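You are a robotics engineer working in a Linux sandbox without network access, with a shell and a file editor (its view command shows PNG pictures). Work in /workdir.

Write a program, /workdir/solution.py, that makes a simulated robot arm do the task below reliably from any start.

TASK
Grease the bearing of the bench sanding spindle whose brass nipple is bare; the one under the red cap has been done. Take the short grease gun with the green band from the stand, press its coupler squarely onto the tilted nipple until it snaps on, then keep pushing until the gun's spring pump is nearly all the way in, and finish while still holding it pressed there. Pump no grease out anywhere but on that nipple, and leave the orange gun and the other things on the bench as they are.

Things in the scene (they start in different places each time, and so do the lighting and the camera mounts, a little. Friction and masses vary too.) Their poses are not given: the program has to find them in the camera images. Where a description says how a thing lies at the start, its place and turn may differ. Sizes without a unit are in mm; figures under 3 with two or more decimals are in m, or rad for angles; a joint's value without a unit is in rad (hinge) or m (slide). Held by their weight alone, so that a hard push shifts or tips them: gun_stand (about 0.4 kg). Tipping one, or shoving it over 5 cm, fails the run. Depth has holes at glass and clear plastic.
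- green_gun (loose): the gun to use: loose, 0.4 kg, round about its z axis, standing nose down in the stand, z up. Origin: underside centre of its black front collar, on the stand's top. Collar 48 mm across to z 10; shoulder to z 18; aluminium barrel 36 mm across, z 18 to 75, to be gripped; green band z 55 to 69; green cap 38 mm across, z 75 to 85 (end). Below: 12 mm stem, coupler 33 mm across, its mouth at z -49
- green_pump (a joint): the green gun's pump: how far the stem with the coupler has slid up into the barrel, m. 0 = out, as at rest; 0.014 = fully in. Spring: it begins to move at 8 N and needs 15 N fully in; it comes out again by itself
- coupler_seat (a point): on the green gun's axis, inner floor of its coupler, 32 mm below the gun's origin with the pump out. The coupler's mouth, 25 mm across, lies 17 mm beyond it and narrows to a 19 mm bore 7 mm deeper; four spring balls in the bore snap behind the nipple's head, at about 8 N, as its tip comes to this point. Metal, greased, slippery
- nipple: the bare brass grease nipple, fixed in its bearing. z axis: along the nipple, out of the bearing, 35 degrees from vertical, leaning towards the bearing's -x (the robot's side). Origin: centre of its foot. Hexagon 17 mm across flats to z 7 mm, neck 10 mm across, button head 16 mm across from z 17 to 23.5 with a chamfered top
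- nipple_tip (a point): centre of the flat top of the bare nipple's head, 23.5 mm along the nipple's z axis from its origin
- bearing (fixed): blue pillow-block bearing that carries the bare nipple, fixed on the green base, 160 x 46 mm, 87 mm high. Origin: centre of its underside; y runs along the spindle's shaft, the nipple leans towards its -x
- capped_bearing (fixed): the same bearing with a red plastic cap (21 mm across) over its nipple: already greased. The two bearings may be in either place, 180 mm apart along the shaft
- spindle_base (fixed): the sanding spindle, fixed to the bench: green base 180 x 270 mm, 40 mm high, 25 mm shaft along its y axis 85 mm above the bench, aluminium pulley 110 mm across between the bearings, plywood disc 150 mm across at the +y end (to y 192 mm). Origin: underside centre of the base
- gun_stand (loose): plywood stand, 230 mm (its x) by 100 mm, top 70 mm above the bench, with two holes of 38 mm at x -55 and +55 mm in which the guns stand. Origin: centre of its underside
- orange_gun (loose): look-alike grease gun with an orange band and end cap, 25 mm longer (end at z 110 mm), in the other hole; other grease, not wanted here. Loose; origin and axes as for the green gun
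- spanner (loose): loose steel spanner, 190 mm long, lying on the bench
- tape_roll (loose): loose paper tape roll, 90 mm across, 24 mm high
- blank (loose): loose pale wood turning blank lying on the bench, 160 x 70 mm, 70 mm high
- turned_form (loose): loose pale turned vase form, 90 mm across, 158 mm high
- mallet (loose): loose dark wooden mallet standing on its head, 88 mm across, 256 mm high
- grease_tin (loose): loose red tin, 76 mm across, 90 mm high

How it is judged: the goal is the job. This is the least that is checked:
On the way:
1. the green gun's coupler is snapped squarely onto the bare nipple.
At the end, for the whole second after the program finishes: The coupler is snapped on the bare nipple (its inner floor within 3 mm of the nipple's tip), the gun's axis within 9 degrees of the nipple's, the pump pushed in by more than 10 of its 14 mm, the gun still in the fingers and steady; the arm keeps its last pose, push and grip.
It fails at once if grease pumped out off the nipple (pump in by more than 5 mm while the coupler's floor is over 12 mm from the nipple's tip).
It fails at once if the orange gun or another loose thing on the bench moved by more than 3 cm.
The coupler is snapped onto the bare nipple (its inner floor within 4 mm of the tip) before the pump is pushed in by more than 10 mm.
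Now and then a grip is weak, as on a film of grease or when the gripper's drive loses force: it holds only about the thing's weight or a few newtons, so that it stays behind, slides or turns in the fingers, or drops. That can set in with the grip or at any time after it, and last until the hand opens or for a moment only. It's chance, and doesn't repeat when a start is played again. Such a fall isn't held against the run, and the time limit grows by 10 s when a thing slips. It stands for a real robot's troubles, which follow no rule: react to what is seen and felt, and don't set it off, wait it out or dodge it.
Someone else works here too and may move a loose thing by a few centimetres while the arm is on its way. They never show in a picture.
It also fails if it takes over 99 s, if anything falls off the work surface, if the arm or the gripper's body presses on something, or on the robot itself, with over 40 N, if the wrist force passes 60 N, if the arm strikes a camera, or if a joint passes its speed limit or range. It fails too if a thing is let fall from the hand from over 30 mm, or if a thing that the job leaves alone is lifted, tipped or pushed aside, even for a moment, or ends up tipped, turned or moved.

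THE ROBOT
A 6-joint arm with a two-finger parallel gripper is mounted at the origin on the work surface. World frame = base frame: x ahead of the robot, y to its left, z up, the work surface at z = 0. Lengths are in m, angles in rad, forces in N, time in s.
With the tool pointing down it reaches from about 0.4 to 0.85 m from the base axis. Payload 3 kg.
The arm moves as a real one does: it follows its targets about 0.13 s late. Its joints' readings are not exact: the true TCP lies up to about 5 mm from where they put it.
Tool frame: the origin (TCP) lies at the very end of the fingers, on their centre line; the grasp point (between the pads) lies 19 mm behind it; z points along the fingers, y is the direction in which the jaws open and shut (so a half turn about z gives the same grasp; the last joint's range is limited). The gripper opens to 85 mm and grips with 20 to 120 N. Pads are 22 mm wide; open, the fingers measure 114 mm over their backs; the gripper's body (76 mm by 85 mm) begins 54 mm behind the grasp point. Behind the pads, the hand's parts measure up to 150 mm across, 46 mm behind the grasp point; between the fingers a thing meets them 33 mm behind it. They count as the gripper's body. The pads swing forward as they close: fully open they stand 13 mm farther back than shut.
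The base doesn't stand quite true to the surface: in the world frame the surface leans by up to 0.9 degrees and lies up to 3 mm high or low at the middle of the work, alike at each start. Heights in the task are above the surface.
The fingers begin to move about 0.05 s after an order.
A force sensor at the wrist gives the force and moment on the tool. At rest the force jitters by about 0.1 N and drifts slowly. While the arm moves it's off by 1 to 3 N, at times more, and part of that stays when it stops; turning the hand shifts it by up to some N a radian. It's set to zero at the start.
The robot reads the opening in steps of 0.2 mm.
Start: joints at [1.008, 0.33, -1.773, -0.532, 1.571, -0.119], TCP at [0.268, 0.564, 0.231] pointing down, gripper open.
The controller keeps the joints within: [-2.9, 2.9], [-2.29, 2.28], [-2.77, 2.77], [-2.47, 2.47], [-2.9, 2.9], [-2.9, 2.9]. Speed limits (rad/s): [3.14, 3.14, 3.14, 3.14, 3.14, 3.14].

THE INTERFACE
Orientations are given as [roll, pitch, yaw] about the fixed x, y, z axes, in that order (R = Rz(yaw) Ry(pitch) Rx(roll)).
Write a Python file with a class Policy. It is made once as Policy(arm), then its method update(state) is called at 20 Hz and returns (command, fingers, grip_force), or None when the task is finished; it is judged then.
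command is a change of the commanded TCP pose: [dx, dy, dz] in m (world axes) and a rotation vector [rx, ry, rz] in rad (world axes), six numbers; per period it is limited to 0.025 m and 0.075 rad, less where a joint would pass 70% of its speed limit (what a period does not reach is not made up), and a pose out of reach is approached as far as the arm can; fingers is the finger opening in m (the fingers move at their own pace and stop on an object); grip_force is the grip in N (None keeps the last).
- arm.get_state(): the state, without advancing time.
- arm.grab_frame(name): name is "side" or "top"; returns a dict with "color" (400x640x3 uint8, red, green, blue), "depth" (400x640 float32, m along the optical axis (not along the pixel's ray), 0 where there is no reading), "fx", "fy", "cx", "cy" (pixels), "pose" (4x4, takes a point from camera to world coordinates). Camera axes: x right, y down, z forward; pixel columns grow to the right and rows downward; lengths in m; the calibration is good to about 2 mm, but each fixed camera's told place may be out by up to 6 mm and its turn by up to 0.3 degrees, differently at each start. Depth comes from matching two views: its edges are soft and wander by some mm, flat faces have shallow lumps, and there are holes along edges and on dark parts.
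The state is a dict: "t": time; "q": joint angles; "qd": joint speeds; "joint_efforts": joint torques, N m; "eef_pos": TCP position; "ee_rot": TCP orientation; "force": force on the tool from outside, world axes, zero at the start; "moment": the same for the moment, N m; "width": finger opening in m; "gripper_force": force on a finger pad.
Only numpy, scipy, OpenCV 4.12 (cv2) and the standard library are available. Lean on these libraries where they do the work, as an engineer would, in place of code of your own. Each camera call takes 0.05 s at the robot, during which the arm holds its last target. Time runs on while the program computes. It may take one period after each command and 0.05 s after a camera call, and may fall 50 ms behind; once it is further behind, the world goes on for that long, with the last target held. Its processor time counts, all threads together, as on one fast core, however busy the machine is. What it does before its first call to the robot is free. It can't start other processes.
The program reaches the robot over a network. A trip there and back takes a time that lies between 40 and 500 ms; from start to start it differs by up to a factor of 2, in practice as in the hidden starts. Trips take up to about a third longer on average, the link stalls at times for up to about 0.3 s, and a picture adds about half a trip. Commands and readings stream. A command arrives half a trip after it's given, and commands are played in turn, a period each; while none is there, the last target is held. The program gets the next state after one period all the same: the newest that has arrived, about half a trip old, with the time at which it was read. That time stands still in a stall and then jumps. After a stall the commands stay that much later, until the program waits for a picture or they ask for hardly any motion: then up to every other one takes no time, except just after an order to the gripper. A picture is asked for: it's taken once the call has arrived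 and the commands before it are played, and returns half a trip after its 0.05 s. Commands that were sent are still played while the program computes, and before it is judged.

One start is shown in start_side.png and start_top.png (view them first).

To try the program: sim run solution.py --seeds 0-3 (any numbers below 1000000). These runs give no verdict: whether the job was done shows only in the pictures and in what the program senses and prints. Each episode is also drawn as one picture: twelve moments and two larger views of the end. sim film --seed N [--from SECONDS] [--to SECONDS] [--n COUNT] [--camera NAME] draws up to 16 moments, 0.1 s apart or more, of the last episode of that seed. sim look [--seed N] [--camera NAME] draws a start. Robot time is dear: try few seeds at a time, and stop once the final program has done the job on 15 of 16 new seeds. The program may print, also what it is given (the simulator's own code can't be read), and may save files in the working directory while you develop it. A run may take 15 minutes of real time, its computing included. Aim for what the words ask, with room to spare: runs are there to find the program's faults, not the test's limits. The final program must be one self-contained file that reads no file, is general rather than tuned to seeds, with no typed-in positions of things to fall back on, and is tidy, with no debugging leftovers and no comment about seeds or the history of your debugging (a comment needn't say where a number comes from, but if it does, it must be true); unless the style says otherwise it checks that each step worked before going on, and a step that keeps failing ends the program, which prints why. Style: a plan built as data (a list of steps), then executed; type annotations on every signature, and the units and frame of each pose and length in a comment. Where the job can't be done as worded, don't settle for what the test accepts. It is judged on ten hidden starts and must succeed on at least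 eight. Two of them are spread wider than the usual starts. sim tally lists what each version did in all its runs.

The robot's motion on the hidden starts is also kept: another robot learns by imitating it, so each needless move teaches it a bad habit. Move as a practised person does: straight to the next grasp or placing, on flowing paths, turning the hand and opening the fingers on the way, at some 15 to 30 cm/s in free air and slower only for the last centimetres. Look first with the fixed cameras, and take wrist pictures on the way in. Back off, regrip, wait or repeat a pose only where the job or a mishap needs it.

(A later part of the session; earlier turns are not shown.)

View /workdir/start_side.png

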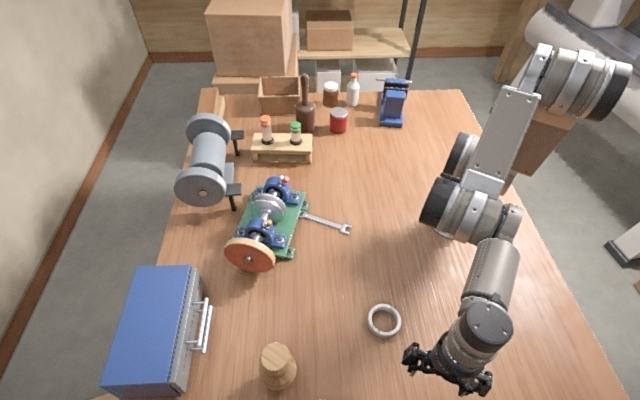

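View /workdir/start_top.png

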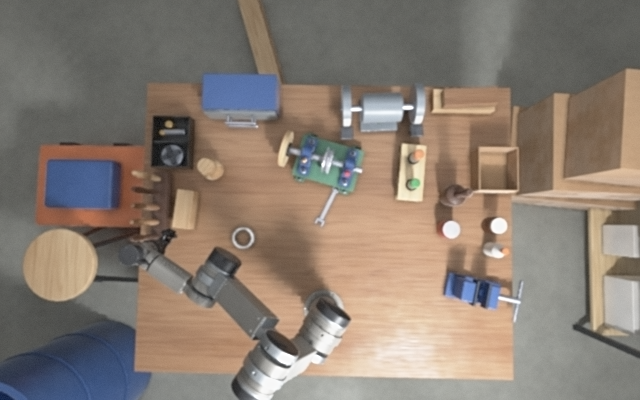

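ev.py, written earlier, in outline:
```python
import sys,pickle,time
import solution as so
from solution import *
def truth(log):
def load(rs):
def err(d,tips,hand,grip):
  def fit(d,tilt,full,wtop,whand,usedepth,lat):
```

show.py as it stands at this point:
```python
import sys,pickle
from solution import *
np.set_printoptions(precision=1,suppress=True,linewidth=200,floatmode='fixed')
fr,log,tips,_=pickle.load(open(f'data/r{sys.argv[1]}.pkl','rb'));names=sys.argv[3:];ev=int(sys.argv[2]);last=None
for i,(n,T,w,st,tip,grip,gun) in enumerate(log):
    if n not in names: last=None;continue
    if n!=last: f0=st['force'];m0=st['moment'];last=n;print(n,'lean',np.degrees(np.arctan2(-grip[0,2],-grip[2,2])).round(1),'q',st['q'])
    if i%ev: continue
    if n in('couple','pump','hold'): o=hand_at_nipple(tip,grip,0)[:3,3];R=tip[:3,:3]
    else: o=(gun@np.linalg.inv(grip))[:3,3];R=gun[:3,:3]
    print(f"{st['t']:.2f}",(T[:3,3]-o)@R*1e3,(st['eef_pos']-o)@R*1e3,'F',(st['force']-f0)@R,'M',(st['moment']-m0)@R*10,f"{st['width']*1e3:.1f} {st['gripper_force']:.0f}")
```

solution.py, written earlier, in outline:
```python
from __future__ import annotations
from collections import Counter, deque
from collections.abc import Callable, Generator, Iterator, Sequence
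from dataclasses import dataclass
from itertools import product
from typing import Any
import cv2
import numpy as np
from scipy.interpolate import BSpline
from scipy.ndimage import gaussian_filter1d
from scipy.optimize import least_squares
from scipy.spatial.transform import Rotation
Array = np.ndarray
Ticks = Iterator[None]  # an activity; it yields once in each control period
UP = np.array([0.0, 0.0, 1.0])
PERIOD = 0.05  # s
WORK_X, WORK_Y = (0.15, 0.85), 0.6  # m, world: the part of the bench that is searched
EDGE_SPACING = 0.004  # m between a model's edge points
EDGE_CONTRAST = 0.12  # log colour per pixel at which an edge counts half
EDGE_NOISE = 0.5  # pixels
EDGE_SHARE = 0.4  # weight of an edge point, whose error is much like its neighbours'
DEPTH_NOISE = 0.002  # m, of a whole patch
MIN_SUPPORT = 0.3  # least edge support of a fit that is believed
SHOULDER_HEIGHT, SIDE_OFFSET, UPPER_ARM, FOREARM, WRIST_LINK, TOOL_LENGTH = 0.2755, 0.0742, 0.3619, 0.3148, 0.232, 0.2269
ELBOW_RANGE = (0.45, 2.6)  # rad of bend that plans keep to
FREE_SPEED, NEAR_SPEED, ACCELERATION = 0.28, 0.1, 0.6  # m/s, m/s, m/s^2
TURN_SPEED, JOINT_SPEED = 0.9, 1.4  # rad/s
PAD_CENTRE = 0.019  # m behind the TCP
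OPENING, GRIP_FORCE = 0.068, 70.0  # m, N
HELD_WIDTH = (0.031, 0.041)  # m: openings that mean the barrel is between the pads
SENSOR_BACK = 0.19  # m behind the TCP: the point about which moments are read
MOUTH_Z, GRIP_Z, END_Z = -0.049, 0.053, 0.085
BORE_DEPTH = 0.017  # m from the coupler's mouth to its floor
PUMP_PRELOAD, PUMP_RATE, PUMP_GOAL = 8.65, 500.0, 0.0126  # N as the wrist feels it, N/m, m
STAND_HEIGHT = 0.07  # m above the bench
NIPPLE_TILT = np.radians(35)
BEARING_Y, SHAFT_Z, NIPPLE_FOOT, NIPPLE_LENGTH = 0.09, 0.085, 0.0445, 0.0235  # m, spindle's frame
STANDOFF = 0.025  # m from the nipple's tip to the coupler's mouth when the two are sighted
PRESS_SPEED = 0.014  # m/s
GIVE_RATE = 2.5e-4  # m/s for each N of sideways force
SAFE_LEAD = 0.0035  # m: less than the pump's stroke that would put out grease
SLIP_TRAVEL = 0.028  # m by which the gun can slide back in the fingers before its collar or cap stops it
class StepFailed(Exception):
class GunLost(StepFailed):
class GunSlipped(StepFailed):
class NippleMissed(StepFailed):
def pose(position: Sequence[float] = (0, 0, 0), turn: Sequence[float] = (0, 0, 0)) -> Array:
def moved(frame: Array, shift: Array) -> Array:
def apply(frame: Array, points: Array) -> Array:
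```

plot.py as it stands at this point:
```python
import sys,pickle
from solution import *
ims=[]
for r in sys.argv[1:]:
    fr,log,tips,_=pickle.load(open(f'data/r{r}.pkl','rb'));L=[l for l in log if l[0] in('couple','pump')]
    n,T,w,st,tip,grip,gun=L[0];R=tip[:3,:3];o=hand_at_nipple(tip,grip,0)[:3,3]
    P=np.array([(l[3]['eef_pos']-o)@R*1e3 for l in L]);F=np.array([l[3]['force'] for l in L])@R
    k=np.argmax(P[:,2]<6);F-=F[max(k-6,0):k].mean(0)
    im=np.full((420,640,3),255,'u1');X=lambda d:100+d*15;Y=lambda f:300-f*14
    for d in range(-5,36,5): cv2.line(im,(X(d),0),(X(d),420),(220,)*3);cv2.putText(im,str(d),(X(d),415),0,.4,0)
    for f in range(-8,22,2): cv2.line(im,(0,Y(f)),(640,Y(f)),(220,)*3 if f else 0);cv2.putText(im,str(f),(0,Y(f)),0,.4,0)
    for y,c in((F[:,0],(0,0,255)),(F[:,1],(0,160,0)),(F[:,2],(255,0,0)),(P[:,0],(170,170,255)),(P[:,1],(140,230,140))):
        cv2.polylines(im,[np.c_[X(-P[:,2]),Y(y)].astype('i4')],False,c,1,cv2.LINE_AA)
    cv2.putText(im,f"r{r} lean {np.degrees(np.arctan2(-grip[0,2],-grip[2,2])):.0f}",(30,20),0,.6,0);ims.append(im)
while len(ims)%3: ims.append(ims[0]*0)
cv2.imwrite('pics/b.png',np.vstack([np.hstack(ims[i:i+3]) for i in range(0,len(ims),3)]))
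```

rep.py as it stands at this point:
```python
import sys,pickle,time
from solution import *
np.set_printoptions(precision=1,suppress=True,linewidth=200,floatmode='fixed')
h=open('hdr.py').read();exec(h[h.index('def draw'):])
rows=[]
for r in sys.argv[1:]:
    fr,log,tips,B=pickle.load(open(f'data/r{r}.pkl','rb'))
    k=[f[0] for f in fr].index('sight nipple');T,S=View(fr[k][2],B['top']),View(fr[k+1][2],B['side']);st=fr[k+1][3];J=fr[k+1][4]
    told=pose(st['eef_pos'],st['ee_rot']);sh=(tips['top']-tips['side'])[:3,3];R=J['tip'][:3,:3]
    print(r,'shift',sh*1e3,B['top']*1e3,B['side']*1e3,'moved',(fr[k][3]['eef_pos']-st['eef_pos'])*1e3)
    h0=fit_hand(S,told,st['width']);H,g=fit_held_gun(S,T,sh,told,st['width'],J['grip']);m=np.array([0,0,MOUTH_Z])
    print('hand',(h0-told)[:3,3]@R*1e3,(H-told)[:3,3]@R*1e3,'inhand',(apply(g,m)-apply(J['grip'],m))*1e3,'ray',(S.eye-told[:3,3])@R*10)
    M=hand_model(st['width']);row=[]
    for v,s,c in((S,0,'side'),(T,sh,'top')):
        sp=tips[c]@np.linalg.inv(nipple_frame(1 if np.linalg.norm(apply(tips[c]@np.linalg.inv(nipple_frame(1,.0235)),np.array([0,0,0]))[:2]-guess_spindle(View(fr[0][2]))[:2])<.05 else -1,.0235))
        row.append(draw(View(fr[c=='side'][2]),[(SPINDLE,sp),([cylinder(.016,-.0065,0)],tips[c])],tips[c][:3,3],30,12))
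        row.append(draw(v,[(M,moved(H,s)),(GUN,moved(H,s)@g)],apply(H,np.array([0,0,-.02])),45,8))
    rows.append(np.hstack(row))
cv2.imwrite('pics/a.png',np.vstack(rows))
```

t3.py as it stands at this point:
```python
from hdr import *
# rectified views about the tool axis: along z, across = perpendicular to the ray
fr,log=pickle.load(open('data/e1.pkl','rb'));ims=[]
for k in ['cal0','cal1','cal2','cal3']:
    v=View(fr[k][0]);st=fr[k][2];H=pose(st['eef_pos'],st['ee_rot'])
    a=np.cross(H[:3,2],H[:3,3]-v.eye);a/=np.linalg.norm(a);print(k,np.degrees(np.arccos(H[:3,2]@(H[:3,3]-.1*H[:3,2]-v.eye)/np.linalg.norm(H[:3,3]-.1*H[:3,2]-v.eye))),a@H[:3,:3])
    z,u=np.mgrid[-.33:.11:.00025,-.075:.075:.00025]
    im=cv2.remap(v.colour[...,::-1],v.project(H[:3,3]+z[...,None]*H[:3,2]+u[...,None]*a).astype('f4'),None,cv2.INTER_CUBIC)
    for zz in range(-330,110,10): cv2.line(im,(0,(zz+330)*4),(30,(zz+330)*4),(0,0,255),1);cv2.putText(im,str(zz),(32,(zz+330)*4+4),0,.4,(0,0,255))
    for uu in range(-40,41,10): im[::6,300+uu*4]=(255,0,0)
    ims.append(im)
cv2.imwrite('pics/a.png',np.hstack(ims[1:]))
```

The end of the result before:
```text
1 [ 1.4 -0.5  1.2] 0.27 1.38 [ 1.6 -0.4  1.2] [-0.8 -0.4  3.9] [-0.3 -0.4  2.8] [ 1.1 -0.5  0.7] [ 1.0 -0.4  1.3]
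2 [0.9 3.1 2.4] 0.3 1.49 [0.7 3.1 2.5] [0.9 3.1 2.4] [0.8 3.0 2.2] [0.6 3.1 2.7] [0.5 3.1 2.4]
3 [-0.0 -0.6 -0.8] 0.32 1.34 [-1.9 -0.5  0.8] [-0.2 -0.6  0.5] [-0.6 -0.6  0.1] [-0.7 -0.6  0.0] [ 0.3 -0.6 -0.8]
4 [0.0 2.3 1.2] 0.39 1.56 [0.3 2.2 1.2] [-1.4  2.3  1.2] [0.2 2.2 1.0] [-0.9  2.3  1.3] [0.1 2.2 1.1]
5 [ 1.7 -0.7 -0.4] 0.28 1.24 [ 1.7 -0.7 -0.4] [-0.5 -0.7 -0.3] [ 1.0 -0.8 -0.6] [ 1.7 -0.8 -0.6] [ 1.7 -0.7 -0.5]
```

```bash
cd /workdir; cat > summ.py <<'E'
import sys,pickle
from ev import truth
from solution import *
np.set_printoptions(precision=1,suppress=True,linewidth=200,floatmode='fixed')
for r in sys.argv[1:]:
    fr,log,tips,B=pickle.load(open(f'data/r{r}.pkl','rb'));o=[f'r{r}']
    try:
        G=[l for l in log if l[0] in('grasp','carry')];k=[i for i,l in enumerate(G) if l[3]['width']<.06][0];R=G[0][6][:3,:3];f0=np.mean([l[3]['force'] for l in G[k-3:k]],0);p0=G[k+3][3]['eef_pos'];g0=G[0][5]
        d=np.array([(l[3]['eef_pos']-p0)*1e3@R for l in G[k:k+60]]);F=np.array([(l[3]['force']-f0)@R for l in G[k:k+60]]);m=(d[:,2]>8)&(d[:,2]<52)
        o+=[f'lean {np.degrees(np.arctan2(-g0[0,2],-g0[2,2])):.0f} yaw {np.degrees(heading(G[0][6])):.0f} trk',(p0-(G[0][6]@np.linalg.inv(g0))[:3,3])@R*1e3,'drift',np.abs(d[m,:2]).max(0),f'Fz {F[m,2].min():.1f} Fl {np.abs(F[m,:2]).max():.1f} w {G[-1][3]["width"]*1e3:.1f}']
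        g1=[l for l in log if l[0]=='couple'][0][5];m=np.array([0,0,MOUTH_Z]);o+=['inhand',(apply(g1,m)-apply(g0,m))[::2]*1e3,'err',truth(log)[1]*1e3]
        o+=[f"gfmin {min(l[3]['gripper_force'] for l in log if l[0] in('sight nipple','couple','pump')):.0f}",f"q3 {min(l[3]['q'][2] for l in log):.2f}"]
    except Exception as e: o+=[repr(e)]
    print(*o)
E
sim run dbg.py --seeds 5-10 | grep -v -e drawn -e printed; python3 summ.py $(seq 6 11); python3 plot.py $(seq 6 11)
```

View /workdir/pics/b.png

```text
seed 5: ran (35.93 s, 1.16 s of it while the program computed)
  peaks (forces smoothed over 0.04 s; joint_speed as a share of its limit): {'wrist_N': 11.78, 'joint_speed': 0.3}
    sight nipple: the gun slips in the fingers
    Done: coupler on the nipple, pump in by 11.7 mm
    log 11 [('reach', 0.0), ('sight gun', 5.7), ('grasp', 5.9), ('carry', 8.1), ('sight nipple', 11.3), ('back off', 11.6), ('carry back', 12.5), ('stand gun', 15.2), ('reach', 21.4), ('sight gun', 22.0), ('grasp', 22.3), ('carry', 24.5), ('sight nipple', 27.7), ('couple', 28.0), ('pump', 32.8)]
seed 6: ran (17.88 s, 0.62 s of it while the program computed)
  peaks (forces smoothed over 0.04 s; joint_speed as a share of its limit): {'wrist_N': 20.02, 'joint_speed': 0.31}
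    Done: coupler on the nipple, pump in by 11.4 mm
    log 6 [('reach', 0.0), ('sight gun', 4.8), ('grasp', 5.1), ('carry', 7.4), ('sight nipple', 9.6), ('couple', 9.8), ('pump', 14.2)]
seed 7: ran (21.9 s, 0.56 s of it while the program computed)
  peaks (forces smoothed over 0.04 s; joint_speed as a share of its limit): {'wrist_N': 14.96, 'joint_speed': 0.35}
    Done: coupler on the nipple, pump in by 12.1 mm
    log 8 [('reach', 0.0), ('sight gun', 5.2), ('grasp', 5.5), ('carry', 7.6), ('sight nipple', 11.2), ('couple', 11.4), ('pump', 16.8)]
seed 8: ran (18.66 s, 0.57 s of it while the program computed)
  peaks (forces smoothed over 0.04 s; joint_speed as a share of its limit): {'wrist_N': 13.37, 'joint_speed': 0.43}
    Done: coupler on the nipple, pump in by 12.0 mm
    log 7 [('reach', 0.0), ('sight gun', 5.3), ('grasp', 5.5), ('carry', 8.0), ('sight nipple', 10.6), ('couple', 10.8), ('pump', 15.5)]
seed 9: ran (20.15 s, 0.4 s of it while the program computed)
  peaks (forces smoothed over 0.04 s; joint_speed as a share of its limit): {'wrist_N': 21.76, 'joint_speed': 0.43}
    Done: coupler on the nipple, pump in by 11.6 mm
    log 9 [('reach', 0.0), ('sight gun', 5.4), ('grasp', 5.7), ('carry', 8.2), ('sight nipple', 10.6), ('couple', 10.9), ('pump', 16.7)]
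seed 10: ran (20.62 s, 0.42 s of it while the program computed)
  peaks (forces smoothed over 0.04 s; joint_speed as a share of its limit): {'wrist_N': 11.23, 'joint_speed': 0.34}
    Done: coupler on the nipple, pump in by 11.5 mm
    log 10 [('reach', 0.0), ('sight gun', 5.3), ('grasp', 5.5), ('carry', 8.2), ('sight nipple', 10.9), ('couple', 11.1), ('pump', 17.2)]
6 run
r6 lean 32 yaw 10 trk [-0.7 -1.3  1.0] drift [0.7 0.5] Fz -4.4 Fl 0.8 w 34.6 inhand [-2.4 -1.2] err [-0.5  0.2  5.6] gfmin 70 q3 -2.69
r7 lean 12 yaw -40 trk [-0.0 -0.1  0.8] drift [0.7 0.3] Fz -5.7 Fl 1.0 w 34.8 inhand [-1.0 -2.6] err [ 2.2 -0.1  4.5] gfmin 68 q3 -2.58
r8 lean -0 yaw -10 trk [-0.2 -0.0  0.7] drift [1.3 1.4] Fz -5.1 Fl 0.7 w 34.6 inhand [-2.6  2.1] err [-0.7 -1.9 -2.1] gfmin 70 q3 -2.49
r9 lean -0 yaw 10 trk [ 0.5 -0.1  1.4] drift [0.8 0.6] Fz -4.7 Fl 0.8 w 34.6 inhand [-0.7  0.4] err [-0.2 -1.6  1.6] gfmin 70 q3 -2.34
r10 lean 18 yaw -10 trk [-0.2 -0.5  0.8] drift [1.0 0.4] Fz -5.4 Fl 0.9 w 34.8 inhand [0.6 2.3] err [ 2.0 -2.2  0.8] gfmin 70 q3 -2.59
r11 lean 10 yaw -40 trk [ 0.4 -0.3  1.1] drift [0.8 0.2] Fz -4.0 Fl 0.9 w 34.6 inhand [0.8 4.4] err [ 3.3 -0.8  1.4] gfmin 73 q3 -2.59
```

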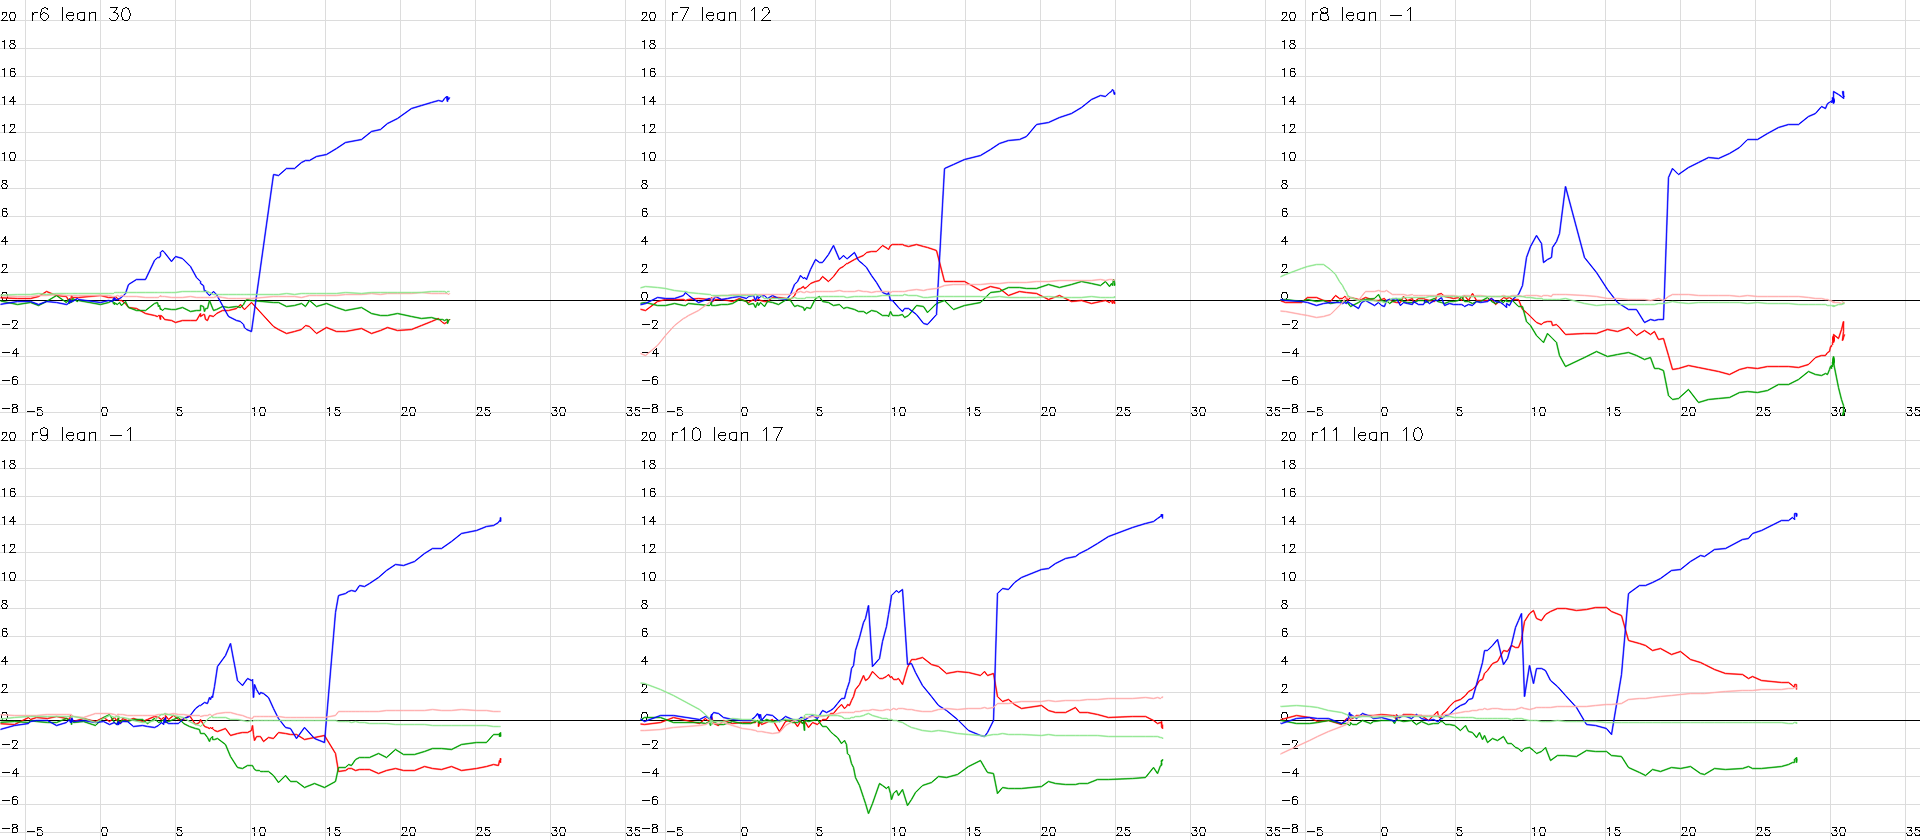

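```bash
cd /workdir; sim film --seed 5 --from 8 --to 24 --n 16; cat > rep.py <<'E'
import sys,pickle,time
from solution import *
np.set_printoptions(precision=1,suppress=True,linewidth=200,floatmode='fixed')
h=open('hdr.py').read();exec(h[h.index('def draw'):])
ims=[]
for r in sys.argv[1:]:
    fr,log,tip,B=pickle.load(open(f'data/r{r}.pkl','rb'))
    for n,c,f,st,J in fr:
        if n not in('sight nipple','stand gun'): continue
        S=View(f,B['side']);told=pose(st['eef_pos'],st['ee_rot'])
        try:H,g=fit_held_gun(S,told,st['width'],J['grip'])
        except StepFailed as e: print(e);H,g=told,J['grip']
        print(r,n,(H-told)[:3,3]*1e3,'turn',np.degrees(turn_between(J['grip'],g)),'pads',apply(np.linalg.inv(g),-PAD_CENTRE*UP)*1e3,likeness(S,(H@g)[None]),st['width'],st['gripper_force'])
        ims.append(np.vstack([draw(S,[(hand_model(st['width']),H),(GUN,H@g),([cylinder(.016,-.0065,0)],J['tip_seen']@pose((0,0,.006)))][:2],apply(H@g,np.array([0,0,.025])),36,7,p) for p in(1,0)]))
cv2.imwrite('pics/a.png',np.hstack(ims))
E
OMP_NUM_THREADS=1 python3 rep.py 11 6 7; python3 show.py 11 3 carry 'sight nipple' | head -30| tr -s ' '
```

View /workdir/pics/a.png

```text
picture: /workdir/pics/part_1_5.png
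11 sight nipple [ 2.1 -2.3  2.2] turn [-0.0 -9.5  0.0] pads [ 1.0  0.0 58.9] [1.3] 0.034571000000000005 73.28829059166878
11 stand gun [-0.2 -4.9 -0.8] turn [ 0.0 -0.2  0.0] pads [-2.0 -0.0 55.8] [1.4] 0.034571000000000005 73.25635927742113
11 sight nipple [ 2.9 -3.4  2.7] turn [-0.0  0.3 -0.0] pads [ 0.5  0.0 57.4] [1.3] 0.034571000000000005 73.48257040029485
6 sight nipple [-0.9  0.6  2.8] turn [-0.0 -2.2  0.0] pads [-2.4  0.0 50.7] [1.3] 0.034571000000000005 69.97557163238525
7 sight nipple [ -0.7 -10.0   2.4] turn [-0.0 -0.7  0.0] pads [-0.7 -0.0 50.3] [1.2] 0.034762 68.08027107791133
carry lean 10.0 q [-0.6 0.7 -1.5 -0.5 1.6 0.1]
8.22 [3.0 0.5 6.6] [ 0.5 -0.2 1.2] F [-0.2 0.4 0.6] M [ 0.6 0.2 -0.1] 34.6 71
8.38 [ 2.5 0.4 21.2] [ 0.5 -0.2 1.2] F [-0.4 0.6 0.6] M [ 0.6 0.2 -0.1] 34.6 71
8.54 [ 2.0 0.3 36.2] [ 0.5 -0.2 1.2] F [-0.5 0.5 0.6] M [ 0.5 0.2 -0.1] 34.6 71
8.66 [ 1.5 0.3 58.7] [ 0.5 -0.2 1.2] F [-0.6 0.3 0.4] M [ 0.5 0.2 -0.1] 34.6 71
8.84 [ 1.2 0.3 94.4] [-1.1 -0.3 3.4] F [ 1.8 0.6 -16.4] M [ 1.4 -9.1 -0.2] 34.6 70
8.98 [ -1.6 3.7 131.2] [ 0.7 -0.1 20.1] F [ 2.3 -0.0 -13.8] M [ 1.4 -9.8 -0.3] 34.6 70
9.15 [-20.7 23.5 157.2] [ 1.1 -0.1 41.6] F [ 2.4 0.3 -14.1] M [ 1.6 -9.6 -0.2] 34.6 70
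9.28 [-48.3 51.6 169.9] [ 0.9 -0.0 65.1] F [ 1.9 -0.1 -15.2] M [ 1.4 -9.6 -0.2] 34.6 70
9.44 [-77.2 81.0 175.2] [ 1.0 0.4 103.8] F [ 2.4 -0.4 -14.0] M [ 0.6 -10.1 -0.1] 34.6 70
9.59 [-106.8 109.9 177.1] [ -4.8 8.8 139.1] F [ 1.4 -0.4 -11.9] M [ 1.6 -8.0 -0.2] 34.6 70
9.74 [-138.3 137.0 178.3] [-20.6 23.6 157.5] F [ 3.6 -0.4 -15.2] M [ 0.4 -8.7 -0.1] 34.6 70
9.89 [-171.5 161.9 178.8] [-45.5 50.3 170.8] F [ 1.4 0.6 -12.7] M [ 1.2 -8.2 -0.1] 34.6 70
10.05 [-206.0 184.9 178.8] [-75.5 81.1 177.1] F [ 1.5 0.1 -12.6] M [ 1.3 -7.2 -0.0] 35.0 53
10.18 [-241.7 206.0 178.2] [-100.2 105.3 179.0] F [ 1.2 0.5 -12.8] M [ 1.2 -6.6 0.2] 35.0 49
10.30 [-278.5 225.4 177.1] [-126.0 128.4 180.1] F [ 1.0 0.4 -14.9] M [ 0.9 -6.1 0.0] 35.0 49
10.48 [-316.0 243.0 175.6] [-166.4 160.7 181.0] F [ 1.3 0.4 -13.8] M [ 0.6 -5.0 0.2] 35.0 49
10.59 [-353.5 260.4 172.3] [-191.2 178.2 181.0] F [ 1.1 0.2 -13.5] M [ 0.2 -4.3 0.3] 35.0 49
10.78 [-390.4 278.1 165.3] [-236.6 206.0 180.4] F [ 1.6 1.5 -14.0] M [ 0.1 -3.6 0.4] 35.0 49
10.93 [-421.1 293.9 152.0] [-271.2 224.6 179.3] F [ 0.0 0.1 -13.5] M [-0.2 -2.9 0.4] 35.0 49
11.08 [-434.4 302.7 134.4] [-310.7 243.8 177.7] F [ 0.6 1.4 -13.0] M [-0.7 -2.3 0.5] 34.6 73
11.23 [-435.1 304.6 124.5] [-348.3 261.4 174.3] F [ 1.0 0.4 -15.2] M [-1.2 -1.4 0.6] 34.6 73
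sight nipple lean 10.0 q [ 0.1 -0.0 -2.5 -1.2 1.5 0.3]
11.39 [-435.0 304.7 123.0] [-386.9 280.3 170.8] F [-0.8 0.4 -1.0] M [-0.2 0.9 0.2] 34.6 73
11.54 [-435.0 304.7 123.0] [-417.2 296.1 158.0] F [-0.9 -0.4 -1.0] M [-0.2 2.1 0.5] 34.6 73
carry lean 10.0 q [-0.6 0.7 -1.5 -0.5 1.6 0.1]
24.63 [3.0 0.5 6.6] [ 0.4 -0.6 1.1] F [-0.0 0.1 -0.3] M [-0.1 -0.1 0.0] 34.8 68
24.78 [ 2.5 0.4 21.2] [ 0.4 -0.5 1.1] F [-0.2 -0.1 -0.2] M [-0.1 -0.0 0.0] 34.8 68
24.94 [ 2.0 0.3 36.2] [ 0.4 -0.6 1.0] F [0.2 0.2 0.0] M [-0.1 -0.0 0.0] 34.8 68
25.07 [ 1.5 0.3 58.9] [ 0.2 -0.6 1.2] F [ 6.6 0.0 -12.0] M [ 0.9 -18.0 0.6] 34.8 68
```

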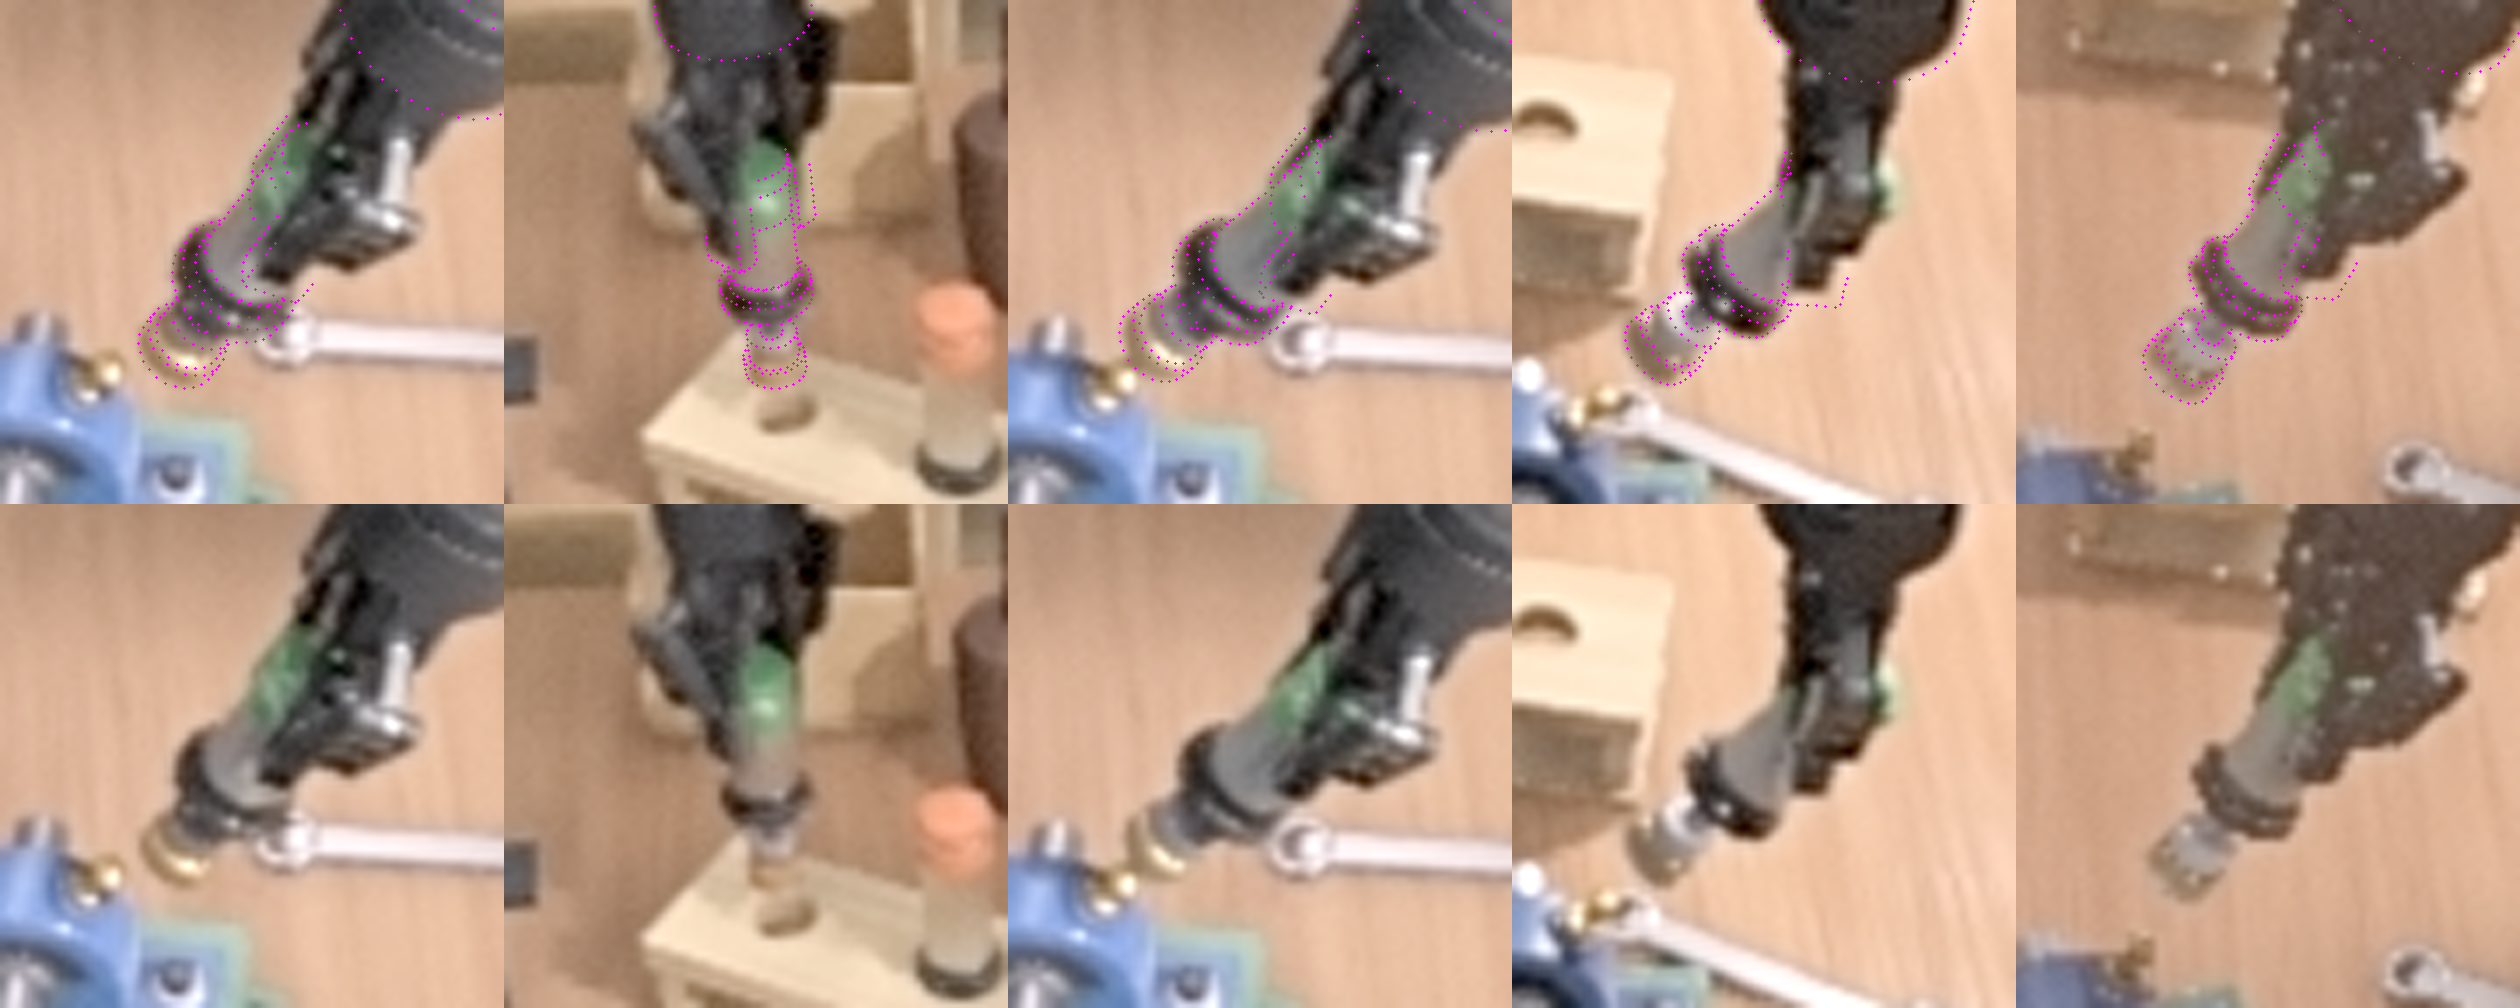

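```bash
cd /workdir; cat > ev7.py <<'E'
from ev import *
import solution as so
C=[]
def load2(rs):
  for r in rs:
    fr,log,tips,B=pickle.load(open(f'data/r{r}.pkl','rb'));k=[i for i,f in enumerate(fr) if f[0]=='sight nipple' and f[1]=='side'][-1];S=View(fr[k][2],B['side']);st=fr[k][3];g0=fr[k][4]['grip']
    tips={'side':find_bare_nipple(View(fr[0][2]),View(fr[1][2]))[1]}
    C.append((r,S,dict(st=st,truth=truth(log)),tips,pose(st['eef_pos'],st['ee_rot']),g0))
def run(name,v=False):
    E=np.array([err(d,tips,*so.fit_held_gun(S,told,d['st']['width'],g0)) for r,S,d,tips,told,g0 in C]);print(name,'mean',E.mean(0),'sd',E.std(0).round(2).tolist(),'max',abs(E-E.mean(0)).max(0))
    if v:print(E.T)
def rims(s,keep):
    ax=abs(s.tangents[:,2])>.9;z=s.points[:,2];m=ax&keep[2]|~ax&((z<z.mean())&keep[0]|(z>z.mean())&keep[1])
    s.points,s.tangents,s.faces,s.crease=s.points[m],s.tangents[m],s.faces[m],s.crease[m];return s
if __name__=='__main__':
    fr=pickle.load(open('data/e1.pkl','rb'))[0];ims=[]
    for k in('cal1','cal2'):
        v=View(fr[k][0]);st=fr[k][2];H,g=fit_held_gun(v,pose(st['eef_pos'],st['ee_rot']),st['width'],grip_pose(.52)@pose((0,0,-.008)));G=H@g
        a=np.cross(G[:3,2],G[:3,3]-v.eye);a/=np.linalg.norm(a);z,u=np.mgrid[.1:-.06:-.0002,-.04:.04:.0002]
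        im=cv2.remap(v.colour[...,::-1],v.project(G[:3,3]+z[...,None]*G[:3,2]+u[...,None]*a).astype('f4'),None,cv2.INTER_CUBIC)
        for zz in range(-60,100,10): im[(100-zz)*5-1,::6]=(255,0,0);cv2.putText(im,str(zz),(2,(100-zz)*5),0,.4,(0,0,255))
        for uu in range(-30,31,10): im[::6,200+uu*5]=(255,0,0)
        ims.append(im)
    cv2.imwrite('pics/a.png',np.hstack(ims))
    load2(range(1,12));run('base',1);c=cylinder;T,F=True,False
    def gun(col=.048,cou=.033,sh=.038,shz=.018,top=T,ctop=F):
        so.GUN=[rims(c(col,0,.01),(T,ctop,T)),rims(c(sh,.01,shz),(F,T,F)),rims(c(.036,shz,.055),(F,T,T)),c(.036,.055,.075,drawn=F),rims(c(.038,.075,.085),(F,top,T)),c(.012,-.024,0,drawn=F),rims(c(.027,-.039,-.024),(F,F,T)),rims(c(cou,-.049,-.039),(T,F,T))]
    gun();run('few rims',1)
    gun(ctop=T);run('ctop')
    gun(col=.046,cou=.031);run('smaller',1)
    gun(col=.046,cou=.031,ctop=T);run('smaller ctop')
    gun(col=.046,cou=.031,sh=.0365);run('smaller sh')
    gun(col=.046,cou=.031,shz=.016);run('smaller shz')
E
OMP_NUM_THREADS=1 python3 ev7.py
```

View /workdir/pics/a.png

```text
base mean [ 0.9 -0.3  1.4] sd [1.25, 1.55, 2.12] max [2.4 3.3 4.2]
[[ 1.4  0.9 -0.0  0.0  1.7 -0.5  2.2 -0.7 -0.2  2.0  3.3]
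 [-0.5  3.1 -0.6  2.3 -0.7  0.2 -0.1 -1.9 -1.6 -2.2 -0.8]
 [ 1.2  2.4 -0.8  1.2 -0.4  5.6  4.5 -2.1  1.6  0.8  1.4]]
few rims mean [ 1.0 -0.3  2.2] sd [1.44, 1.55, 2.34] max [2.8 3.3 4.1]
[[ 1.6  1.2 -0.3 -1.2  2.1  1.0  1.5 -0.7 -0.5  3.8  2.2]
 [-0.4  3.0 -0.6  2.3 -0.8  0.2 -0.1 -1.9 -1.6 -2.2 -0.6]
 [ 1.5  3.3  0.1  3.3  0.3  6.0  5.8 -1.9  2.7  0.2  3.2]]
ctop mean [ 1.1 -0.3  2.0] sd [1.52, 1.55, 2.46] max [2.8 3.3 4.1]
smaller mean [ 1.2 -0.2  1.3] sd [1.52, 1.54, 2.3] max [2.3 3.3 3.9]
[[ 1.5  1.7  0.0 -1.1  2.0  0.2  2.7 -0.5  0.0  3.5  3.5]
 [-0.3  3.1 -0.5  2.2 -0.8  0.3 -0.1 -1.8 -1.6 -2.2 -0.8]
 [ 0.3  2.9 -0.8  1.9 -0.7  5.0  5.2 -2.4  2.2 -0.3  1.5]]
smaller ctop mean [ 1.5 -0.2  1.4] sd [1.29, 1.54, 2.55] max [2.0 3.3 4.7]
smaller sh mean [ 1.3 -0.2  1.2] sd [1.48, 1.56, 2.57] max [2.3 3.3 4.6]
smaller shz mean [ 1.3 -0.2  2.1] sd [1.3, 1.55, 2.16] max [2.4 3.3 3.8]
```

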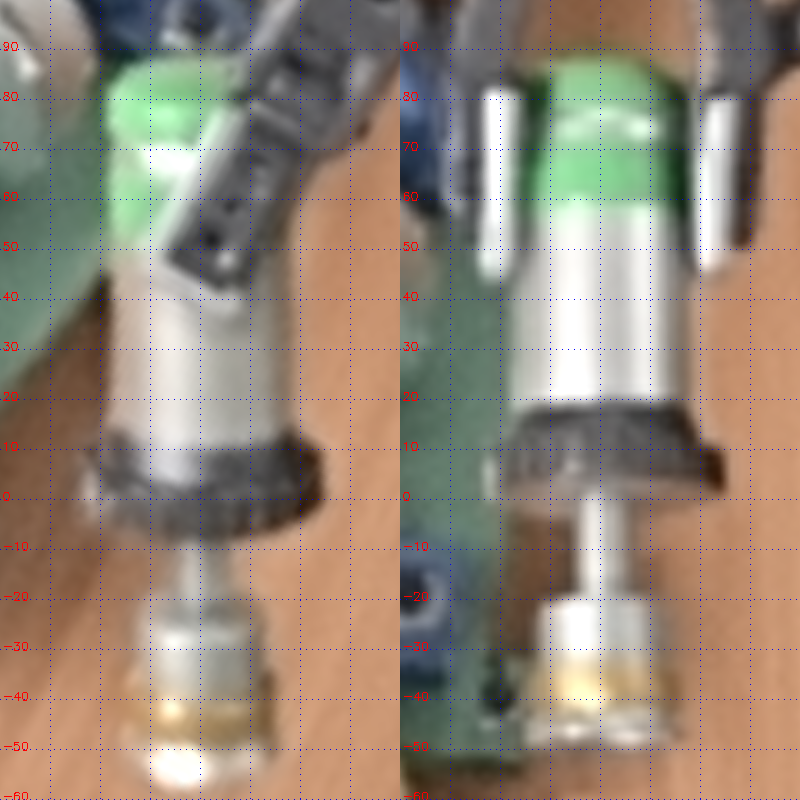

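```bash
cd /workdir; cat > ev8.py <<'E'
from ev import *
h=open('hdr.py').read();exec(h[h.index('def draw'):]);ims=[]
for r in range(1,12):
    fr,log,tips,B=pickle.load(open(f'data/r{r}.pkl','rb'));T,S=View(fr[0][2]),View(fr[1][2]);tt,ts=find_bare_nipple(T,S)
    k=[i for i,f in enumerate(fr) if f[0]=='sight nipple' and f[1]=='side'][-1];st=fr[k][3];nx=[l[3] for l in log if l[3]['t']>st['t']+.2][0]
    x=fit_spindle(S,fit_spindle(T,guess_spindle(T)));pts=S.points[S.depth>0];L=apply(np.linalg.inv(S.standing(x[0],x[1],0,x[2])),pts);rr=np.hypot(L[:,0],L[:,2]-.085)
    print(r,(nx['eef_pos']-st['eef_pos'])*1e3,'disc',round(L[(rr<.055)&(rr>.02)&(abs(L[:,1]-.192)<.015),1].mean()*1e3,1),'yaw',round(np.degrees(x[2])),round(np.degrees(x[2]-heading(ts)),2),(tt-ts)[:3,3]*1e3)
    ims.append(draw(S,[([cylinder(.016,-.0065,0)],ts)],ts[:3,3],14,14))
ims.append(ims[0]*0);cv2.imwrite('pics/a.png',np.vstack([np.hstack(ims[i:i+4]) for i in(0,4,8)]))
E
OMP_NUM_THREADS=1 python3 ev8.py
```

View /workdir/pics/a.png

```text
1 [ 0.0  0.0 -0.0] disc 191.0 yaw -20 -0.09 [8.5 0.7 1.5]
2 [-0.0 -0.0 -0.0] disc 193.6 yaw 18 -0.67 [-4.4 13.8  4.1]
3 [-0.0 -0.0 -0.0] disc 190.7 yaw -6 0.07 [-1.4 -5.9  1.0]
4 [ 0.0 -0.0 -0.0] disc 191.8 yaw 3 -0.56 [-0.4 -7.6  1.9]
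5 [-0.0 -0.0 -0.0] disc 190.9 yaw -17 0.04 [-3.3 -0.4 -1.7]
6 [-0.1  0.2 -0.4] disc 192.4 yaw -5 -0.36 [-2.5 -5.4  3.6]
7 [-0.3  0.8 -0.4] disc 192.4 yaw 12 -0.41 [1.9 3.4 6.8]
8 [0.1 0.1 0.2] disc 191.4 yaw -11 -0.26 [-0.6 -5.3 -5.8]
9 [-0.0  0.1 -0.3] disc 192.2 yaw 11 -0.35 [ 4.7 -3.8 12.5]
10 [-0.3  0.1 -0.5] disc 190.6 yaw -14 -0.07 [ 1.2 -9.0  5.8]
11 [-0.5 -0.0 -0.9] disc 192.7 yaw -9 0.03 [-0.6  0.5 -0.1]
```

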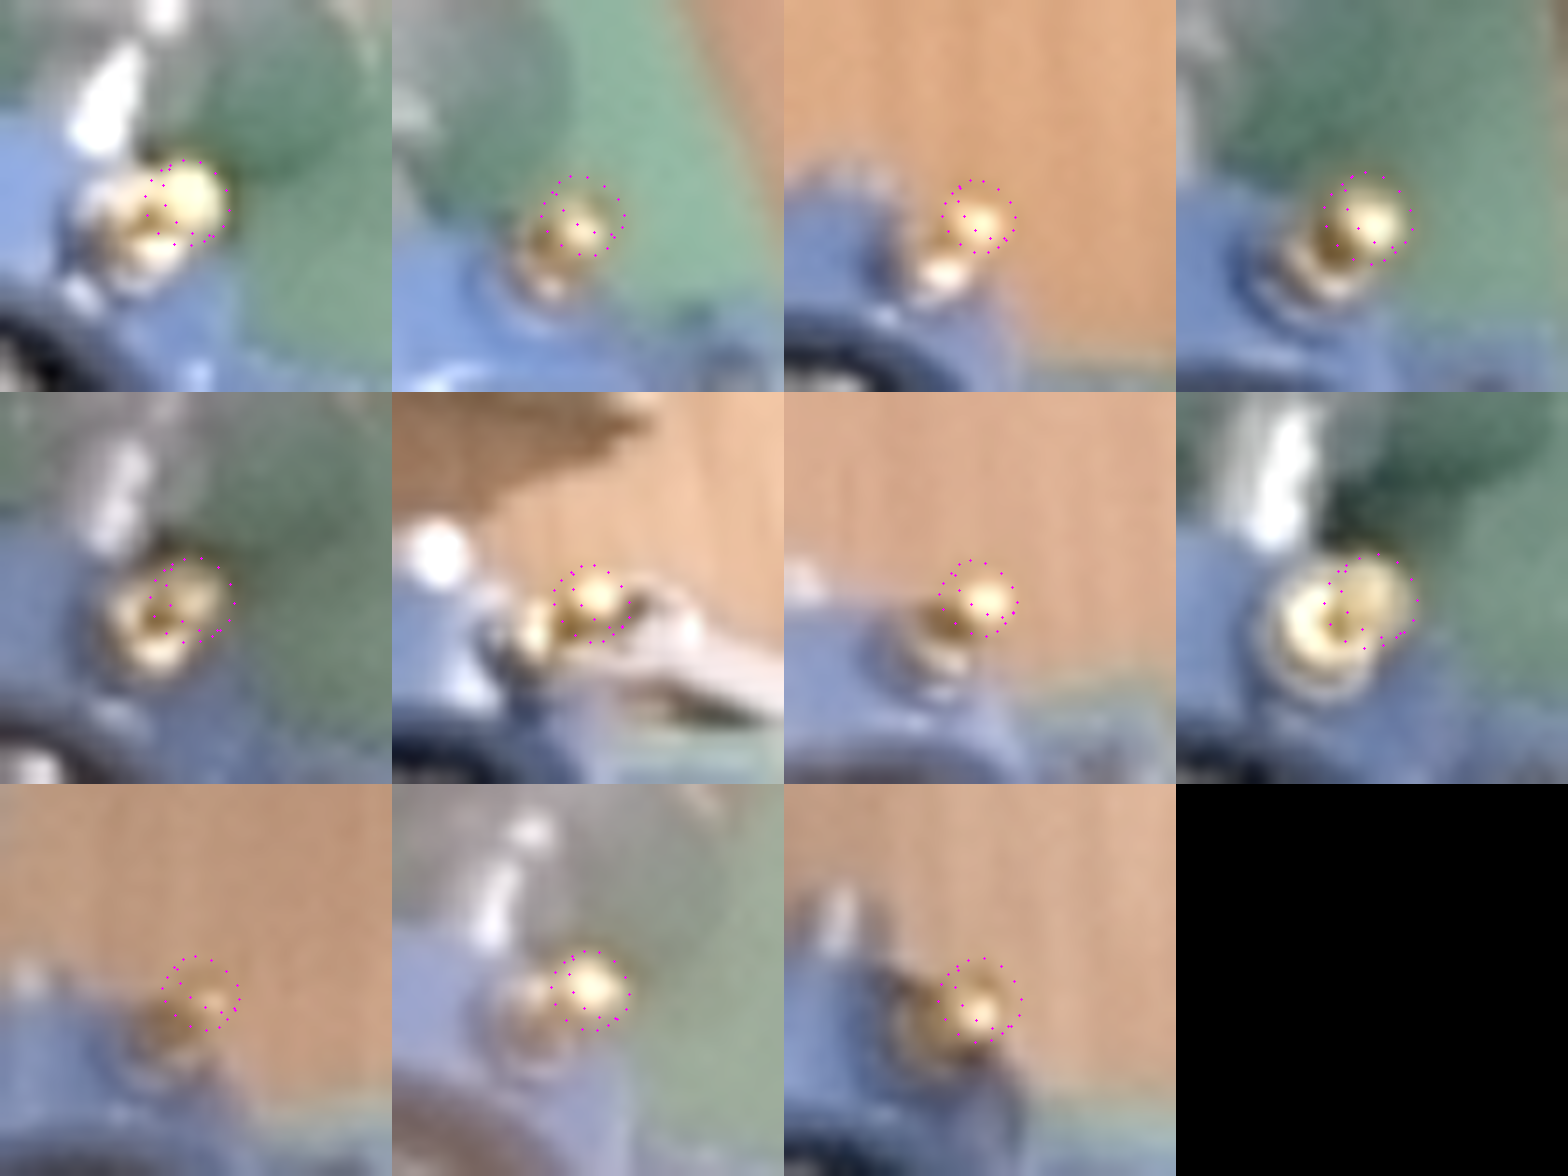

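```bash
cd /workdir; cat > ev9.py <<'E'
from ev7 import *
load2(range(1,12))
HS=[fit_hand(S,told,d['st']['width']) for r,S,d,tips,told,g0 in C]
G=grid(np.array([0,-.002,0]),(.005,.001),(.008,.001),(.08,.02));out=[]
for (r,S,d,tips,told,g0),hand in zip(C,HS):
    bl=hand_model(d['st']['width'],False);pl=lambda x:[(bl,hand),(GUN,hand@slid(g0,x))];sc=[pl(x) for x in G];o=Outline(S,pl(np.zeros(3)))
    out.append((o.support(np.array([S.project(o.world(s)) for s in sc])),likeness(S,np.array([s[1][1] for s in sc])),np.array([err(d,tips,hand,slid(g0,x)) for x in G])))
print('nominal',np.array([err(c[2],c[3],h,c[5]) for c,h in zip(C,HS)]).T)
for we,wl,T,pr in [(1,0,.005,0),(1,.25,.005,0),(0,1,.02,0),(1,.25,.015,0),(1,.5,.02,0),(1,.25,.015,1),(1,.5,.02,1),(1,.25,.03,1),(1,.1,.015,1)]:
    E=[]
    for e,l,er in out:
        m=(we*e+wl*l)/T-pr*.5*(((G-[0,-.002,0])/(.002,.003,.04))**2).sum(1);w=np.exp(m-m.max());E.append(w@er/w.sum())
    E=np.array(E);print(we,wl,T,pr,E.mean(0),E.std(0).round(2).tolist(),E[:,0],E[:,2])
E
OMP_NUM_THREADS=1 python3 ev9.py
```

```text
nominal [[ 3.8 -2.9  4.4  1.4  4.2  1.0  2.8  1.8  0.5  2.1  3.2]
 [-0.4  3.2 -0.6  2.2 -0.7  0.2  0.1 -1.9 -1.5 -2.4 -0.6]
 [-0.4  2.6  3.5  5.1  0.9  3.4  1.9  0.1  2.2  3.0  5.8]]
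1 0 0.005 0 [ 0.9 -0.2  1.5] [1.38, 1.56, 2.03] [ 0.6  2.7 -0.4 -0.1 -0.6  0.8  3.3 -0.5 -0.5  1.5  2.7] [ 1.9  2.5 -1.0  1.3 -0.3  4.5  5.0 -1.9  2.1  0.2  2.3]
1 0.25 0.005 0 [ 1.0 -0.2  1.6] [1.52, 1.56, 2.12] [ 0.3  1.1 -0.6  0.2  2.0  0.5  3.2 -0.3 -1.0  2.1  3.9] [ 1.4  2.3  0.1  1.3  0.4  5.2  5.1 -2.5  1.6  0.2  2.9]
0 1 0.02 0 [ 1.3 -0.2  2.4] [2.1, 1.56, 2.83] [-1.6  1.6 -0.6 -0.6  4.7 -0.1  3.1  0.8 -0.7  3.4  4.1] [ 2.3  3.2  4.3  2.5  0.8  6.5  5.6 -4.6  1.3  0.7  3.4]
1 0.25 0.015 0 [ 1.0 -0.2  1.9] [1.32, 1.56, 2.13] [-0.0  1.4 -0.5 -0.0  2.0  0.5  2.7 -0.3 -0.5  1.8  3.4] [ 1.6  2.5  0.3  1.9  0.4  5.3  5.2 -2.2  2.0  0.3  3.3]
1 0.5 0.02 0 [ 1.0 -0.2  2.0] [1.52, 1.56, 2.25] [-0.4  1.2 -0.6 -0.1  3.1  0.2  2.7 -0.0 -0.6  2.1  3.6] [ 1.6  2.5  1.3  2.0  0.6  5.7  5.3 -2.8  1.8  0.3  3.4]
1 0.25 0.015 1 [ 1.1 -0.2  1.6] [1.25, 1.56, 1.93] [ 0.2  1.1 -0.2  0.5  2.0  0.7  2.9 -0.3 -0.4  1.8  3.5] [ 1.0  1.8  0.4  1.9  0.2  4.9  4.6 -2.0  1.6  0.3  3.2]
1 0.5 0.02 1 [ 1.1 -0.2  1.7] [1.38, 1.56, 2.03] [-0.2  1.0 -0.2  0.5  2.8  0.3  2.8 -0.0 -0.5  1.9  3.6] [ 1.1  1.8  1.1  2.0  0.4  5.2  4.6 -2.4  1.5  0.4  3.5]
1 0.25 0.03 1 [ 1.1 -0.2  1.6] [1.07, 1.56, 1.8] [ 0.3  0.7  0.5  0.7  2.1  0.7  2.5  0.1 -0.1  1.8  3.3] [ 0.5  1.7  0.8  2.2 -0.0  4.6  4.0 -1.8  1.6  0.5  3.4]
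1 0.1 0.015 1 [ 1.1 -0.2  1.5] [1.11, 1.56, 1.81] [ 0.6  1.2  0.1  0.6  1.1  0.9  2.9 -0.3 -0.0  1.7  3.4] [ 0.8  1.8 -0.0  1.9 -0.1  4.5  4.4 -1.7  1.7  0.4  2.9]
```

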